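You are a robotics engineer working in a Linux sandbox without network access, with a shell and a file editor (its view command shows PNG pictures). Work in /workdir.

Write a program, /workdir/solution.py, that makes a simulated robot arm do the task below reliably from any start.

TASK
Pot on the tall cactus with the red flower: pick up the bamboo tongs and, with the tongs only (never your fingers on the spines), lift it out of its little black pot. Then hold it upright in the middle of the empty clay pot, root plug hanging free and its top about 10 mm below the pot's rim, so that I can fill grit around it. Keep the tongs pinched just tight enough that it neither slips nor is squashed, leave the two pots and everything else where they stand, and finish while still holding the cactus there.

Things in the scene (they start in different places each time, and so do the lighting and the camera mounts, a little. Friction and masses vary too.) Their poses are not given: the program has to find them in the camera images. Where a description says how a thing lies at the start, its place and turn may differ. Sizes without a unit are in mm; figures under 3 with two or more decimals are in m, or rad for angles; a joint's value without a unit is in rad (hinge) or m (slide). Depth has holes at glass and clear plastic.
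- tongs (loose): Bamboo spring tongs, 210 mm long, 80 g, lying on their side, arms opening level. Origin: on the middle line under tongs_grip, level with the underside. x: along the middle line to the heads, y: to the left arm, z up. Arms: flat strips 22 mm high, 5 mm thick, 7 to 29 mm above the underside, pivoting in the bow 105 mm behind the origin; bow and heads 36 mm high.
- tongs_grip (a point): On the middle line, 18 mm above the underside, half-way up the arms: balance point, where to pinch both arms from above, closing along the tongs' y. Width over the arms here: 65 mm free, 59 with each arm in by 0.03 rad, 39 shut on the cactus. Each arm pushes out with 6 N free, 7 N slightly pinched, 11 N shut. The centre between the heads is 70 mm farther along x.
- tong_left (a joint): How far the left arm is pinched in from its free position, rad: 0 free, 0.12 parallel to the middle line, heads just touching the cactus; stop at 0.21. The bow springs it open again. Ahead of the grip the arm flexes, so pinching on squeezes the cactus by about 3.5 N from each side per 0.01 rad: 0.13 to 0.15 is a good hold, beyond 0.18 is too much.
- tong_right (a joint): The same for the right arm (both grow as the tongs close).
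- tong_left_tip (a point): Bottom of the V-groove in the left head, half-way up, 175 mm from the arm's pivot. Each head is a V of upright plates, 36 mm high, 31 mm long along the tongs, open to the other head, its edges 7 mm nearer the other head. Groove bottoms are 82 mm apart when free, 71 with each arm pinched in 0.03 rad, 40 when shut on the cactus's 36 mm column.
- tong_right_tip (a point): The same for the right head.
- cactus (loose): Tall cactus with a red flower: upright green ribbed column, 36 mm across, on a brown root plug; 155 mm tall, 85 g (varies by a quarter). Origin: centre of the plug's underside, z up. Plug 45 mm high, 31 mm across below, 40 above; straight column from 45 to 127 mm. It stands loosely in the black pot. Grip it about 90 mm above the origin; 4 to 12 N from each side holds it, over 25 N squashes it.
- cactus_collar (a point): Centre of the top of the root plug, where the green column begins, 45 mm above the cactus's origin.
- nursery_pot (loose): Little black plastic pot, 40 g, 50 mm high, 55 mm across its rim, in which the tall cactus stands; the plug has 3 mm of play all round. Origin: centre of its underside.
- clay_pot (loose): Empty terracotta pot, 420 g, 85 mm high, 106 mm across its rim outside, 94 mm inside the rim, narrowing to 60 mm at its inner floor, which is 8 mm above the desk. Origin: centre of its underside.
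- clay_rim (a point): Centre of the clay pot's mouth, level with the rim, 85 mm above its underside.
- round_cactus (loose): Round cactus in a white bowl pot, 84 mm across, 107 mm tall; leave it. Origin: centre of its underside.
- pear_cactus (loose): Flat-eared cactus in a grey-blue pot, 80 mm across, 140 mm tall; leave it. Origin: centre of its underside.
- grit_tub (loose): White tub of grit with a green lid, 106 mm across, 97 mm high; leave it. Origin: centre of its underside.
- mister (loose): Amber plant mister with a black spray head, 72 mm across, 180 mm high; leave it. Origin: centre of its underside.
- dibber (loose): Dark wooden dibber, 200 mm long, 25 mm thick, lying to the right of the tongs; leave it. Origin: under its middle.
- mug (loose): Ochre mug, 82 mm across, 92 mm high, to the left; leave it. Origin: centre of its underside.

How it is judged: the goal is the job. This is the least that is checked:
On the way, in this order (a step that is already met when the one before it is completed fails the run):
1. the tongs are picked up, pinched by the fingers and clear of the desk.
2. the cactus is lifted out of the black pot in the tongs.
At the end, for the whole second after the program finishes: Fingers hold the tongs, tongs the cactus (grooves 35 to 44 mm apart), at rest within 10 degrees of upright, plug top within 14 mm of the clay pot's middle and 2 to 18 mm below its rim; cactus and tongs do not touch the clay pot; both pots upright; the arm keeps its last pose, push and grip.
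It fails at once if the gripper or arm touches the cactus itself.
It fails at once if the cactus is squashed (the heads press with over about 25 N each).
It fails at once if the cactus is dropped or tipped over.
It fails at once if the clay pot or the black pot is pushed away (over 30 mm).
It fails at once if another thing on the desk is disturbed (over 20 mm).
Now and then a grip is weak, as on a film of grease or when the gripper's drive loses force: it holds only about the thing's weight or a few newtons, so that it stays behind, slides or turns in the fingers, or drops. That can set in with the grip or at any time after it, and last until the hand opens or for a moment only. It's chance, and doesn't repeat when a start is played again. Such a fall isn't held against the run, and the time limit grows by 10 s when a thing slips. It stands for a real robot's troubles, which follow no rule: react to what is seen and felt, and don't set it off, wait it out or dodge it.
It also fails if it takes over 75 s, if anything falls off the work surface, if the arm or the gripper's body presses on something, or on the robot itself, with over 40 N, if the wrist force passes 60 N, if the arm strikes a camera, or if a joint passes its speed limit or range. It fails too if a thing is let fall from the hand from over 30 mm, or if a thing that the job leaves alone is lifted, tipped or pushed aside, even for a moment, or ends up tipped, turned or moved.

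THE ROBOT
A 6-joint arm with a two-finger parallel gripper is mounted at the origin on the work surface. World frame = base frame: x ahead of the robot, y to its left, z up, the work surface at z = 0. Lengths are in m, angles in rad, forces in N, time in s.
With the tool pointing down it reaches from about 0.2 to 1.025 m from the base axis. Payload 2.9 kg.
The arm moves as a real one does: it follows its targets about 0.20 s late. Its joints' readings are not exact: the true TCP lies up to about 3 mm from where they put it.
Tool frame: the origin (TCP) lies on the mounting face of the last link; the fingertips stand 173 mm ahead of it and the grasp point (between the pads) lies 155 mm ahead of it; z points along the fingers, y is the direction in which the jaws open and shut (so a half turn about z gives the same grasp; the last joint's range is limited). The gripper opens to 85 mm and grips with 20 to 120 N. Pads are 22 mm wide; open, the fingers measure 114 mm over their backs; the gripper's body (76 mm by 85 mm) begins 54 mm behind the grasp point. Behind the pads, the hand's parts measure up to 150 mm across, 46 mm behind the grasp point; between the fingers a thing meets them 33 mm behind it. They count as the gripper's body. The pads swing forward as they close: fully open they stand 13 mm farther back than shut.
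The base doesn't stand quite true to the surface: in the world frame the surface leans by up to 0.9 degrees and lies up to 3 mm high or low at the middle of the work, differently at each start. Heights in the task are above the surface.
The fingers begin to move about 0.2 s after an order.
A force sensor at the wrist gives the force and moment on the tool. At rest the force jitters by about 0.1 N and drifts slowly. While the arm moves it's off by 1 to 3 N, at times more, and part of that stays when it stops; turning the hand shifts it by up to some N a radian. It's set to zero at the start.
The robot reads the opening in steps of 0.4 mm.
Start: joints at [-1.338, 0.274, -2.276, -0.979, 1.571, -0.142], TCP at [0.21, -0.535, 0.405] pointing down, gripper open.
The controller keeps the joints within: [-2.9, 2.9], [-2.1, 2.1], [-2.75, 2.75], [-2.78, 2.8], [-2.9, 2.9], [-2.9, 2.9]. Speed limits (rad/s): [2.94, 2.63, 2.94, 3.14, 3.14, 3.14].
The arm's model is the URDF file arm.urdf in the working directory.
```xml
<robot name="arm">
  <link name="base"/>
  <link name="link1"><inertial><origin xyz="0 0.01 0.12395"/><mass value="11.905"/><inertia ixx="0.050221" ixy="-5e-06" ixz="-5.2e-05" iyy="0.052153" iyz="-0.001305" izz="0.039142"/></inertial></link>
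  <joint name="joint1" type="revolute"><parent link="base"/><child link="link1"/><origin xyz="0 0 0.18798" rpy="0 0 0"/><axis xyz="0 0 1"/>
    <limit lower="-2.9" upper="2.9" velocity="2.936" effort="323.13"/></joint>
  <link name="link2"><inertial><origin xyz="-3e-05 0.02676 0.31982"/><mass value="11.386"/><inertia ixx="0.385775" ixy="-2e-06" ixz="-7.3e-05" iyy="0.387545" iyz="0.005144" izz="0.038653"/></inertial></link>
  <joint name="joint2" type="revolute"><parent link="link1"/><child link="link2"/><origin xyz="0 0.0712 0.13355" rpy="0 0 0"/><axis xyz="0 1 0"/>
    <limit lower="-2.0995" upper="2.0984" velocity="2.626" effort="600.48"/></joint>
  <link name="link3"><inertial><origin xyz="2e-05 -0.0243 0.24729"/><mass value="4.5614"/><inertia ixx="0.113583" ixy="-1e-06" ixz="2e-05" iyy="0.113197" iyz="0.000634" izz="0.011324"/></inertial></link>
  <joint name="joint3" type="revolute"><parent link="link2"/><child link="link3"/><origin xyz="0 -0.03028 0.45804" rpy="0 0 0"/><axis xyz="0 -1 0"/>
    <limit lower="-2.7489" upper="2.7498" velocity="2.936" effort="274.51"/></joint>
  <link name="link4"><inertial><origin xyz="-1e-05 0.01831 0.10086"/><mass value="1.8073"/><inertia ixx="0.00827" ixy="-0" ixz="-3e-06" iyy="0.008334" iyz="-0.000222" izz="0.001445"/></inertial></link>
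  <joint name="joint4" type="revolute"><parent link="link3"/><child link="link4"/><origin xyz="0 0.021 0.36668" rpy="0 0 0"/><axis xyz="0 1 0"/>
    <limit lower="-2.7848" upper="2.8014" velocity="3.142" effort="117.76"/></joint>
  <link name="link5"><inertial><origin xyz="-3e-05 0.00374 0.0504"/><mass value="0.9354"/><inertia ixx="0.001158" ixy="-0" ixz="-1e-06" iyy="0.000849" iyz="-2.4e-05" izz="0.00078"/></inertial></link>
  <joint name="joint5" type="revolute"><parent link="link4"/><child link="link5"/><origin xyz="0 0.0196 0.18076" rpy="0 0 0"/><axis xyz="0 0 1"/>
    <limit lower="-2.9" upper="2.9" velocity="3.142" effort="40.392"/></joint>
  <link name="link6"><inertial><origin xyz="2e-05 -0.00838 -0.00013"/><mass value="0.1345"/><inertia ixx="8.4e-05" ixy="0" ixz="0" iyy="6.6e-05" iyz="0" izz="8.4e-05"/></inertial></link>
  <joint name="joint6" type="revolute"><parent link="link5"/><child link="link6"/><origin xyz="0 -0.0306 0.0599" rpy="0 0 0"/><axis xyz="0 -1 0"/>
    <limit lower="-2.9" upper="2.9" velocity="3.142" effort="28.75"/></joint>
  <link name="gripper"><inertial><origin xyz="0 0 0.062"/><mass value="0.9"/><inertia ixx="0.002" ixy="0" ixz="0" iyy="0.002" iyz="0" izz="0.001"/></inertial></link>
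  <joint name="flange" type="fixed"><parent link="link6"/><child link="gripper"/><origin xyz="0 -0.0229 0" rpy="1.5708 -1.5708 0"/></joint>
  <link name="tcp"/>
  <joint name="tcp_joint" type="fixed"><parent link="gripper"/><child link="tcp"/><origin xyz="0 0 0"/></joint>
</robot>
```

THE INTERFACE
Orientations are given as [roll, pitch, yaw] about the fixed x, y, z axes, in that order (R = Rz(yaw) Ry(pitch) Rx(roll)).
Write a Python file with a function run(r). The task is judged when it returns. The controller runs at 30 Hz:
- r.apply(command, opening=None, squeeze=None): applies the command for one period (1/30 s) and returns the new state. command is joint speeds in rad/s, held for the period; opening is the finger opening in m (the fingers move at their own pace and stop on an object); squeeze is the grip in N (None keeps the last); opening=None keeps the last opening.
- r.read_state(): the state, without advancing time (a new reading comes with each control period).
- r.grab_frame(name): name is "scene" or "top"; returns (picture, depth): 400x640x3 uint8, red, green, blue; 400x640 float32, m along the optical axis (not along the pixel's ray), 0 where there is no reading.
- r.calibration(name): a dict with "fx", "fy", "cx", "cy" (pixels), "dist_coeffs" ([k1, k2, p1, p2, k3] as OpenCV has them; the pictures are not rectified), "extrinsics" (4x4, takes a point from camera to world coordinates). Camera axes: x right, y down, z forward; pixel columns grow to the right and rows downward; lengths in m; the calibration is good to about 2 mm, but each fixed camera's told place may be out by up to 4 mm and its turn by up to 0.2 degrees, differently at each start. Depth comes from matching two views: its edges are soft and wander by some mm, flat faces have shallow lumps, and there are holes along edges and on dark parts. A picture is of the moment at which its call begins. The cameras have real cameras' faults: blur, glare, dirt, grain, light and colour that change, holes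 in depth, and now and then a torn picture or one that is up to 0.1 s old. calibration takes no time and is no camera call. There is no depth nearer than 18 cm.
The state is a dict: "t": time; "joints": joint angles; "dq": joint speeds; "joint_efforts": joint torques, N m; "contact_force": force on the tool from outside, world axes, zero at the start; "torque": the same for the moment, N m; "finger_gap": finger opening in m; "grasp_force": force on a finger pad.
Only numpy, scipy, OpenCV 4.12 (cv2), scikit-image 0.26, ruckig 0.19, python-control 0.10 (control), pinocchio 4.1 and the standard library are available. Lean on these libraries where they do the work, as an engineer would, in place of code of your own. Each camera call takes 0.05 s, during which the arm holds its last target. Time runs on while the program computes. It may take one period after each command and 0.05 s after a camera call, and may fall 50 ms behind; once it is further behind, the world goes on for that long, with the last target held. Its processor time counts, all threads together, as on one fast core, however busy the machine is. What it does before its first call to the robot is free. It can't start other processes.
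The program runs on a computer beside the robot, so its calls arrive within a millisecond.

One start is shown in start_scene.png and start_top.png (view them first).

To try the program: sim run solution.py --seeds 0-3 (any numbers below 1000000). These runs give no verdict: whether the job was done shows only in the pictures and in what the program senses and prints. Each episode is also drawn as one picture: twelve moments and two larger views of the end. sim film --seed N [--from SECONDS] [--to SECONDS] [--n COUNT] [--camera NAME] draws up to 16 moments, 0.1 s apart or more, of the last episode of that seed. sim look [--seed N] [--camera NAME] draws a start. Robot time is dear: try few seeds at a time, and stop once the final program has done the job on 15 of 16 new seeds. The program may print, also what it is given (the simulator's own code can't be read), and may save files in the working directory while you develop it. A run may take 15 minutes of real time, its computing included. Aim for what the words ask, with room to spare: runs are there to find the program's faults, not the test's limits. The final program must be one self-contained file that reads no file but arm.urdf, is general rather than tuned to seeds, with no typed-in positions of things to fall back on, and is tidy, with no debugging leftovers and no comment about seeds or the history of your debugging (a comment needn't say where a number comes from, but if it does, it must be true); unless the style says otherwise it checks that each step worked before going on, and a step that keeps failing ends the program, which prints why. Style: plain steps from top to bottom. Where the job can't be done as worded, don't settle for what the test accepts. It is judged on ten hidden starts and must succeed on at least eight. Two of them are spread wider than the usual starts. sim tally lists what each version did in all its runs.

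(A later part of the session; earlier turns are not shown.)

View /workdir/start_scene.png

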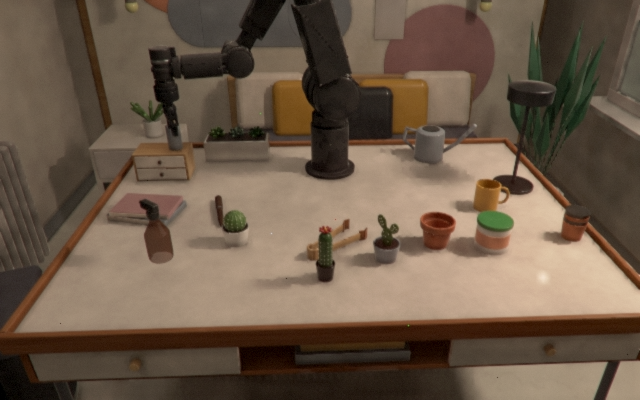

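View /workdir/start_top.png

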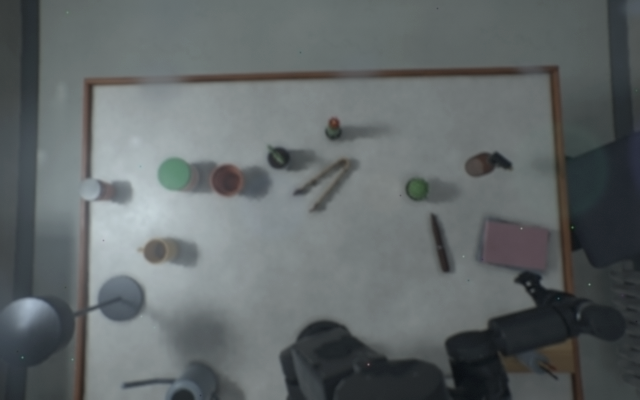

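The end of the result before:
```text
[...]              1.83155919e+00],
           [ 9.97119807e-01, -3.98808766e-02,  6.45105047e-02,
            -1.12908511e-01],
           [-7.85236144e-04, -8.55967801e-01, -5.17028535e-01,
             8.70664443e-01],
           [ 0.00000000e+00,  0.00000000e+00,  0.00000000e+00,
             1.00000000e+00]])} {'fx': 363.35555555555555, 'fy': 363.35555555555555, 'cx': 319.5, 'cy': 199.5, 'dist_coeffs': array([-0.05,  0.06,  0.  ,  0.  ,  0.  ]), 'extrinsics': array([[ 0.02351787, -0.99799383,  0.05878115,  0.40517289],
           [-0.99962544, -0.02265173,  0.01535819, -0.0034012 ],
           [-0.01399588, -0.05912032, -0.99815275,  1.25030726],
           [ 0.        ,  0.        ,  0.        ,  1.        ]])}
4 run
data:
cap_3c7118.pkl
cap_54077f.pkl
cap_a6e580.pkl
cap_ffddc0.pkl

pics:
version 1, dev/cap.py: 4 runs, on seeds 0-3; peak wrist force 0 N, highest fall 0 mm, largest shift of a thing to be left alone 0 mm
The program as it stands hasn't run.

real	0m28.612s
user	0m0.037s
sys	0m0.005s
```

```bash
cd /workdir; cat > dev/v1.py <<'E'
import pickle,glob,numpy as np,cv2
import sys
fs=['3c7118','ffddc0','54077f','a6e580']
for n,(x0,x1,y0,y1) in (('scene',(200,520,170,310)),('top',(150,470,100,250))):
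  rows=[]
  for h in fs:
    d=pickle.load(open(f'data/cap_{h}.pkl','rb'))
    c=d[n]['cal'];E=c['extrinsics']
    im=np.median([f[0] for f in d[n]['f']],0).astype(np.uint8)
    D=np.array([f[1] for f in d[n]['f']]);D[D==0]=np.nan
    D1=D[0];D=np.nanmedian(D,0)
    u,v=np.meshgrid(np.arange(640.),np.arange(400.))
    K=np.array([[c['fx'],0,c['cx']],[0,c['fy'],c['cy']],[0,0,1]])
    xy=cv2.undistortPoints(np.stack([u,v],-1).reshape(-1,1,2),K,c['dist_coeffs']).reshape(400,640,2)
    P=np.dstack([xy,np.ones((400,640))])*D[...,None]@E[:3,:3].T+E[:3,3]
    z=P[...,2]
    col=cv2.applyColorMap(np.clip(np.nan_to_num((z+.015)/.12*255),0,255).astype(np.uint8),cv2.COLORMAP_TURBO);col[np.isnan(z)]=0
    rows.append(cv2.resize(np.hstack([im[y0:y1,x0:x1,::-1],col[y0:y1,x0:x1]]),None,fx=3,fy=3,interpolation=cv2.INTER_NEAREST))
    print(n,h,np.nanstd((D1-D)[y0:y1,x0:x1]))
  cv2.imwrite(f'pics/v_{n}.png',np.vstack(rows))
E
python3 dev/v1.py 2>&1 | grep -v -i warn; sim look --seed 1; ls pics
```

View /workdir/pics/v_scene.png

View /workdir/pics/v_top.png

```text
  D1=D[0];D=np.nanmedian(D,0)
scene 3c7118 0.00546244
scene ffddc0 0.0052376324
scene 54077f 0.0052440106
scene a6e580 0.0056641395
top 3c7118 0.0035194252
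top ffddc0 0.0036830527
top 54077f 0.0037059064
top a6e580 0.003731063
picture: /workdir/pics/look_1.png
look_1.png
v_scene.png
v_top.png
```

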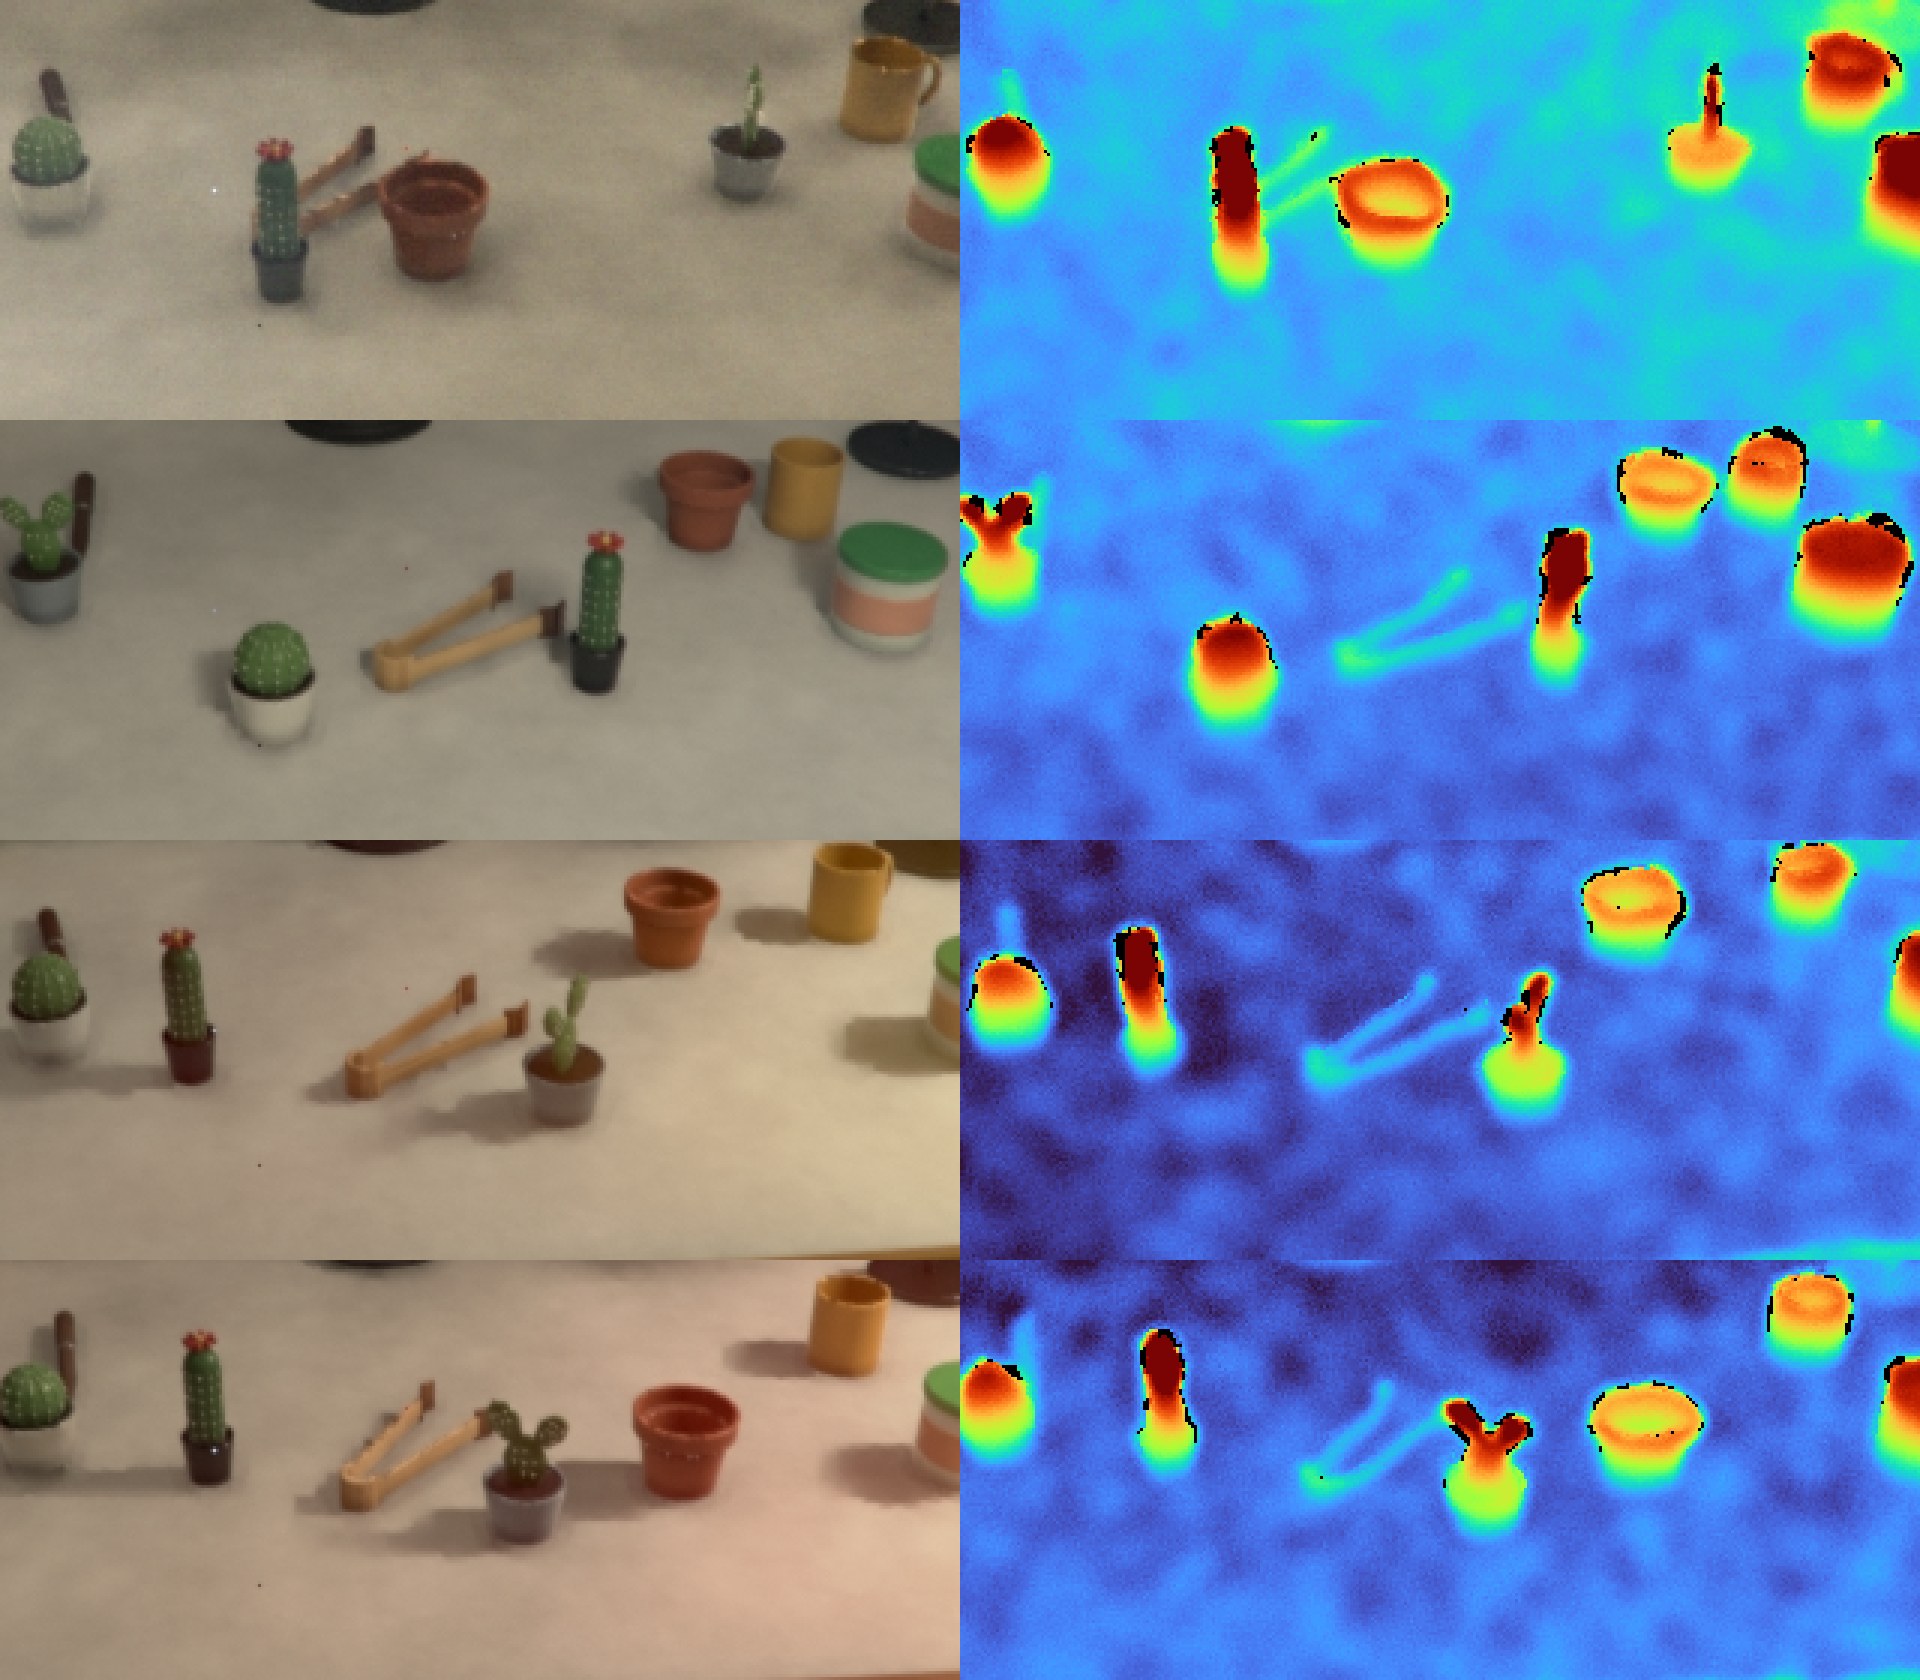

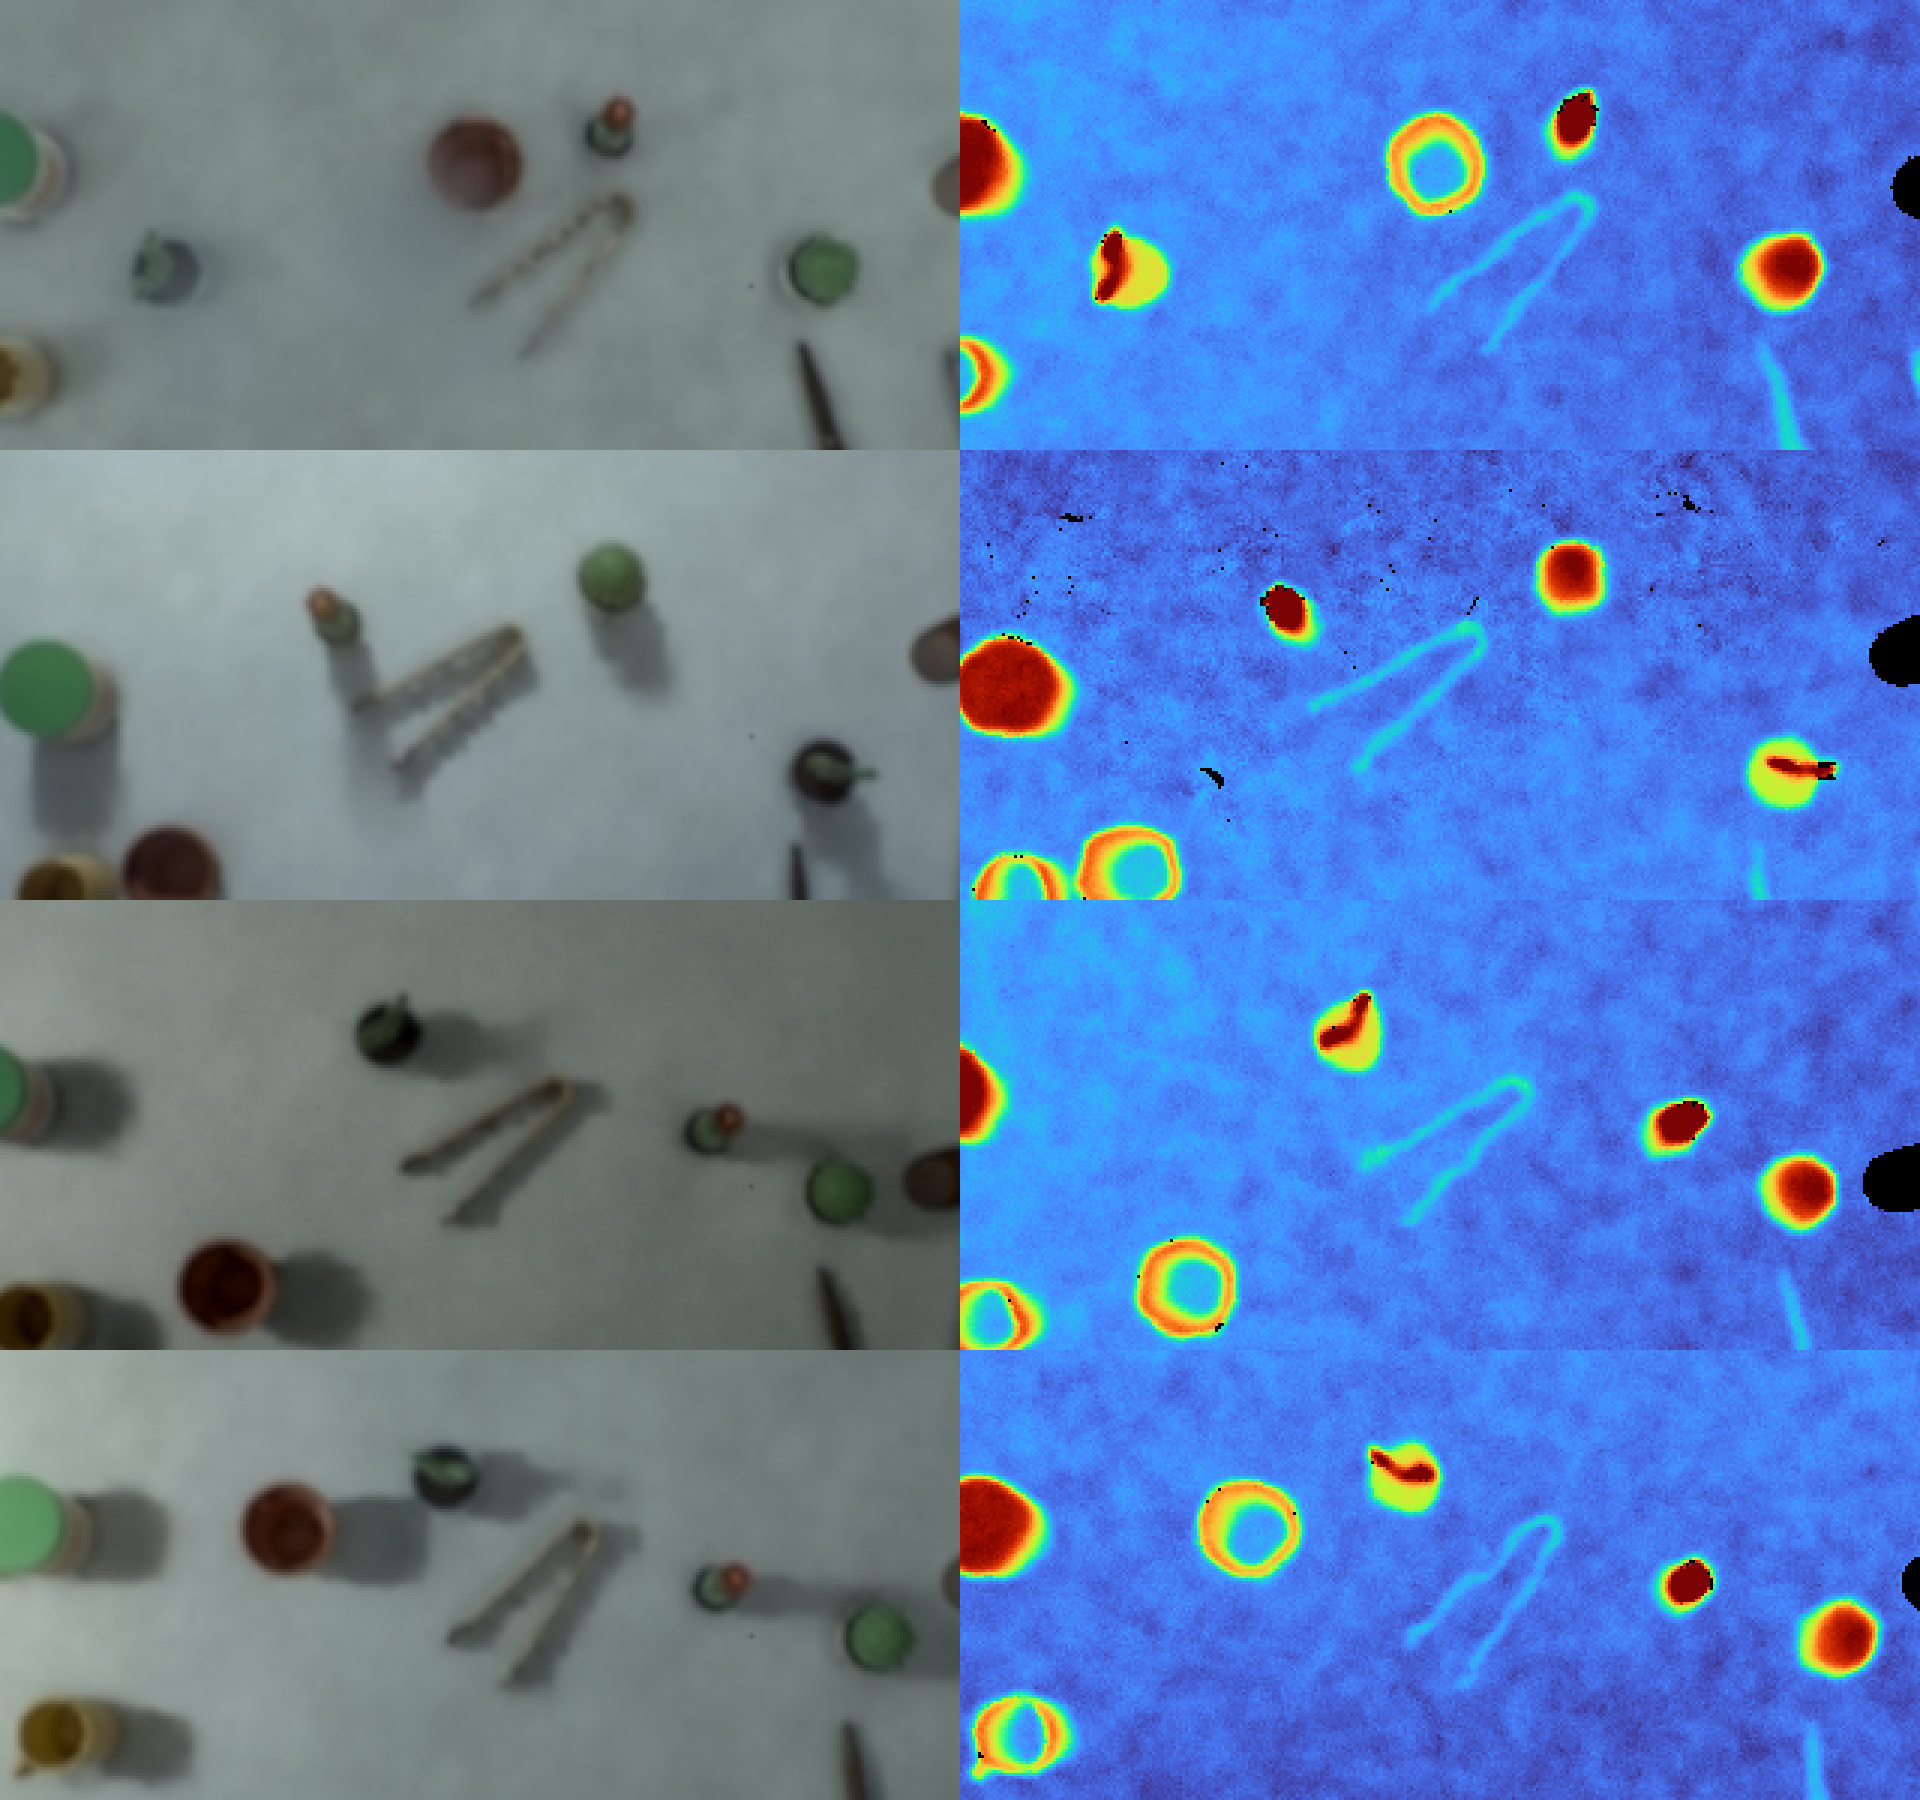

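View /workdir/pics/look_1.png

```bash
cd /workdir; sim look --seed 1 --camera foo; for s in 4 5 6 7 8 9 10 11 12 13 14 15; do sim look --seed $s --camera top; done; ls -la pics; python3 -c "
import cv2,glob
for f in glob.glob('pics/look*'):print(f,cv2.imread(f).shape)"; sim tally
```

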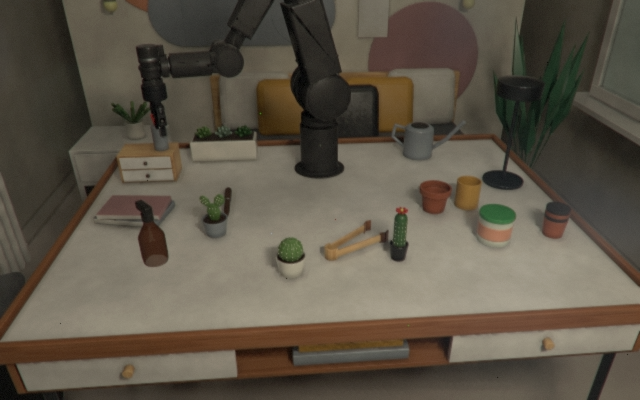

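```text
picture: /workdir/pics/look_3.png
picture: /workdir/pics/look_4.png
picture: /workdir/pics/look_5.png
picture: /workdir/pics/look_6.png
picture: /workdir/pics/look_7.png
picture: /workdir/pics/look_8.png
picture: /workdir/pics/look_9.png
picture: /workdir/pics/look_10.png
picture: /workdir/pics/look_11.png
picture: /workdir/pics/look_12.png
picture: /workdir/pics/look_13.png
picture: /workdir/pics/look_14.png
total 8244
drwxr-xr-x 2 agent agent    4096 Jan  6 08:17 .
drwxr-xr-x 5 agent agent    4096 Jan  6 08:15 ..
-rw-r--r-- 1 agent agent  312396 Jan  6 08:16 look_1.png
-rw-r--r-- 1 agent agent  232131 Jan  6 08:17 look_10.png
-rw-r--r-- 1 agent agent  245435 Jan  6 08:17 look_11.png
-rw-r--r-- 1 agent agent  273738 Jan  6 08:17 look_12.png
-rw-r--r-- 1 agent agent  241381 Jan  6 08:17 look_13.png
-rw-r--r-- 1 agent agent  234614 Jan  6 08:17 look_14.png
-rw-r--r-- 1 agent agent  233466 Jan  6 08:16 look_3.png
-rw-r--r-- 1 agent agent  234025 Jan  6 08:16 look_4.png
-rw-r--r-- 1 agent agent  282078 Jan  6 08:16 look_5.png
-rw-r--r-- 1 agent agent  231718 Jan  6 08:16 look_6.png
-rw-r--r-- 1 agent agent  232002 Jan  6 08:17 look_7.png
-rw-r--r-- 1 agent agent  325526 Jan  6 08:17 look_8.png
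-rw-r--r-- 1 agent agent  247481 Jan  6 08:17 look_9.png
-rw-r--r-- 1 agent agent 2527988 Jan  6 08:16 v_scene.png
-rw-r--r-- 1 agent agent 2554507 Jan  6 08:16 v_top.png
pics/look_12.png (400, 640, 3)
pics/look_5.png (400, 640, 3)
pics/look_10.png (400, 640, 3)
pics/look_8.png (400, 640, 3)
pics/look_9.png (400, 640, 3)
pics/look_4.png (400, 640, 3)
pics/look_3.png (400, 640, 3)
pics/look_6.png (400, 640, 3)
pics/look_7.png (400, 640, 3)
pics/look_14.png (400, 640, 3)
pics/look_13.png (400, 640, 3)
pics/look_11.png (400, 640, 3)
pics/look_1.png (400, 640, 3)
version 1, dev/cap.py: 4 runs, on seeds 0-3; peak wrist force 0 N, highest fall 0 mm, largest shift of a thing to be left alone 0 mm
The program as it stands hasn't run.
refused: cameras: scene, top
```

```bash
cd /workdir; python3 -c "
import cv2,numpy as np
I=[cv2.imread(f'pics/look_{i}.png')[40:360] for i in range(3,15)]
cv2.imwrite('pics/m.png',np.vstack([np.hstack(I[i:i+3]) for i in range(0,12,3)]))"
```

View /workdir/pics/m.png

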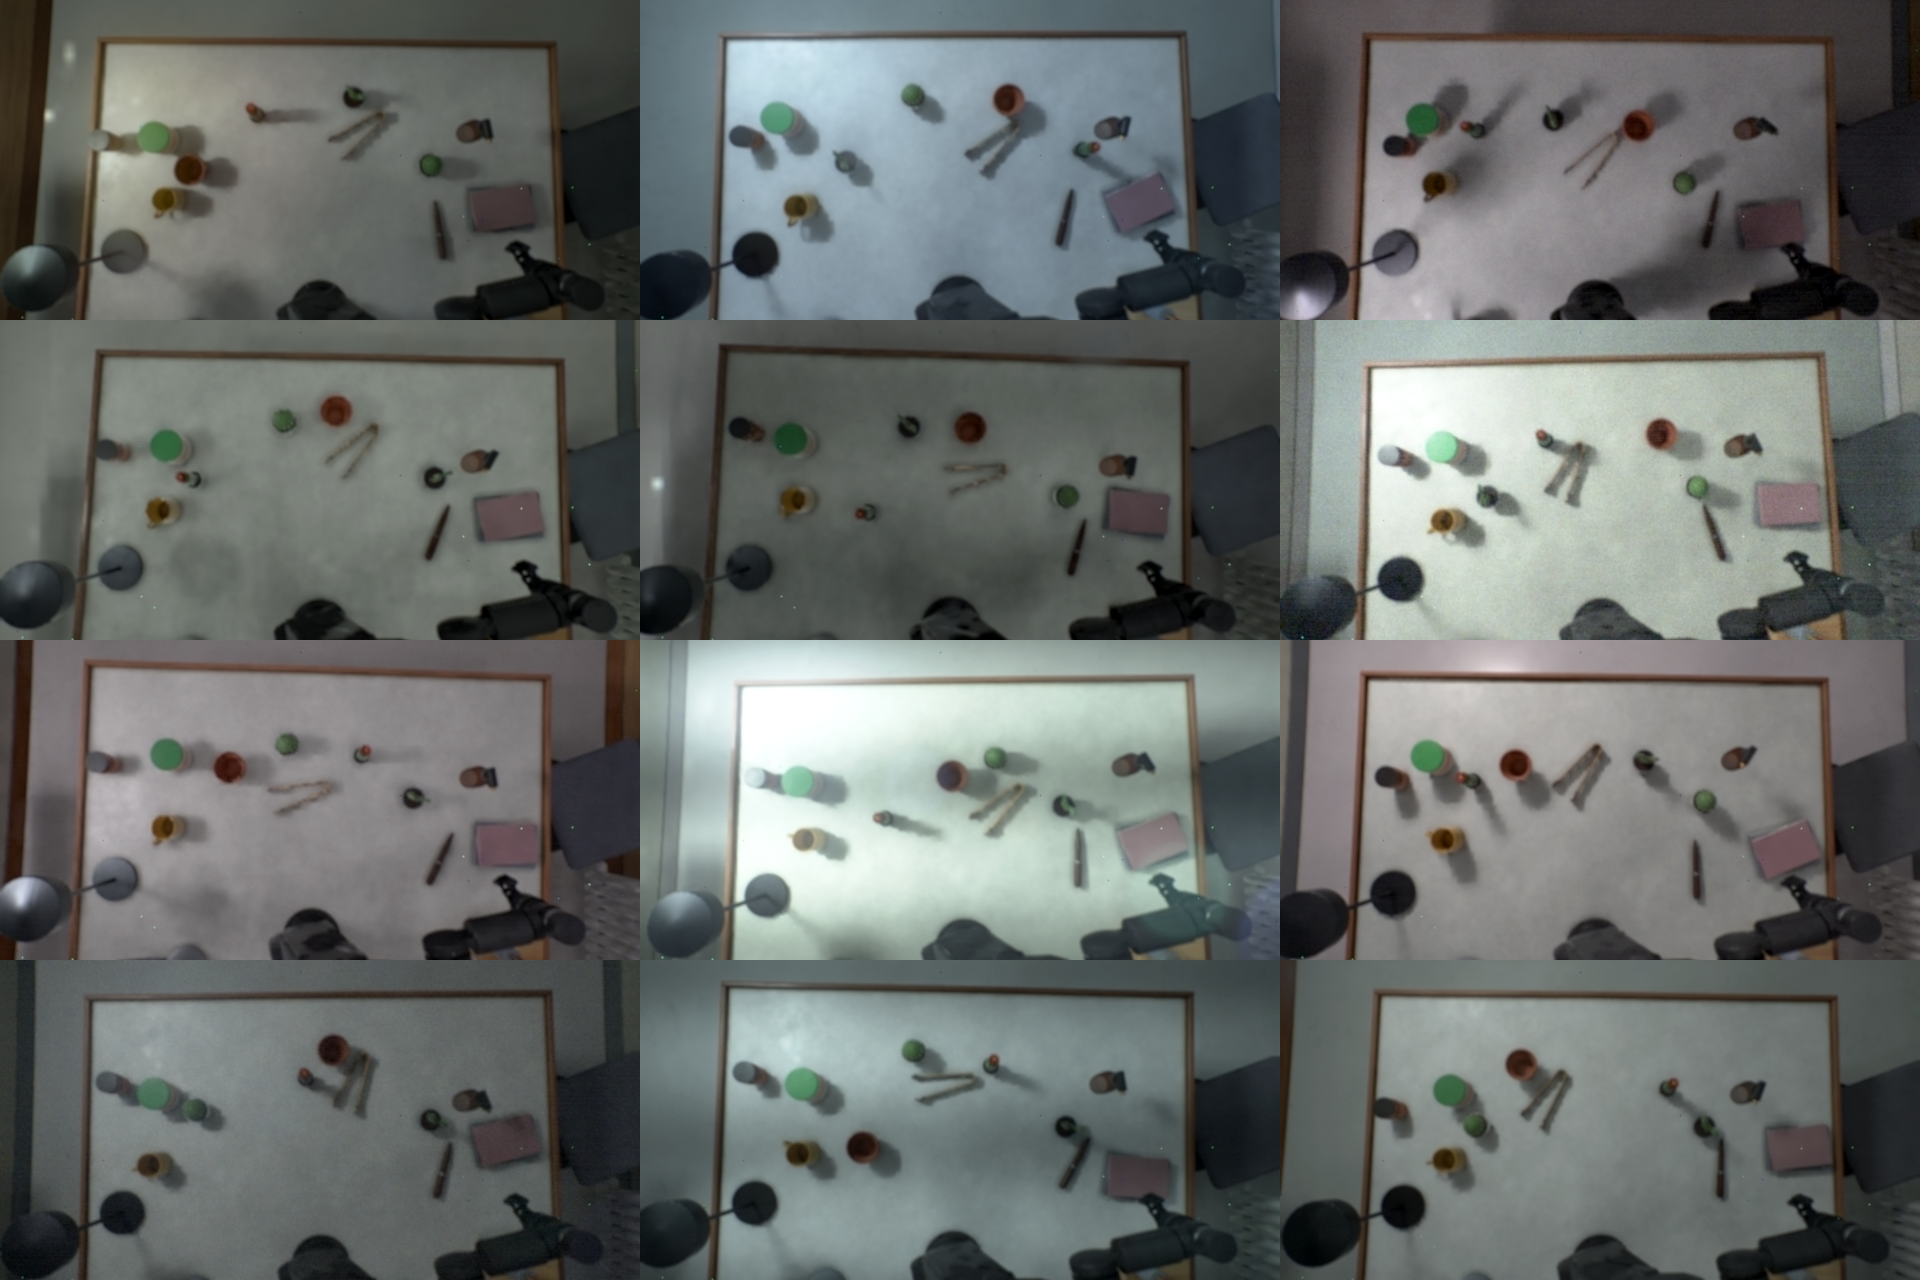

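```bash
cd /workdir; cat > dev/v2.py <<'E'
import pickle,glob,numpy as np,cv2
fs=['3c7118','ffddc0','54077f','a6e580']
for n,(x0,x1,y0,y1) in (('scene',(240,400,190,285)),('top',(240,400,120,225))):
  rows=[]
  for h in fs:
    d=pickle.load(open(f'data/cap_{h}.pkl','rb'))
    im=np.median([f[0] for f in d[n]['f']],0).astype(np.uint8)
    bg=cv2.medianBlur(im,61).astype(float)
    q=im/bg
    s=q.sum(2)+.15
    w=(q[...,0]-q[...,2])/s; g=(q[...,1]-(q[...,0]+q[...,2])/2)/s
    cm=lambda a:cv2.applyColorMap(np.clip(128+a*600,0,255).astype(np.uint8),cv2.COLORMAP_TURBO)
    rows.append(cv2.resize(np.hstack([a[y0:y1,x0:x1] for a in(np.clip(q[...,::-1]*190,0,255).astype(np.uint8),cm(w),cm(g))]),None,fx=4,fy=4,interpolation=cv2.INTER_NEAREST))
  cv2.imwrite(f'pics/v_{n}.png',np.vstack(rows))
E
python3 dev/v2.py
```

View /workdir/pics/v_scene.png

View /workdir/pics/v_top.png

```text
/workdir/dev/v2.py:9: RuntimeWarning: invalid value encountered in divide
  q=im/bg
/workdir/dev/v2.py:13: RuntimeWarning: invalid value encountered in cast
  rows.append(cv2.resize(np.hstack([a[y0:y1,x0:x1] for a in(np.clip(q[...,::-1]*190,0,255).astype(np.uint8),cm(w),cm(g))]),None,fx=4,fy=4,interpolation=cv2.INTER_NEAREST))
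/workdir/dev/v2.py:12: RuntimeWarning: invalid value encountered in cast
  cm=lambda a:cv2.applyColorMap(np.clip(128+a*600,0,255).astype(np.uint8),cv2.COLORMAP_TURBO)
```

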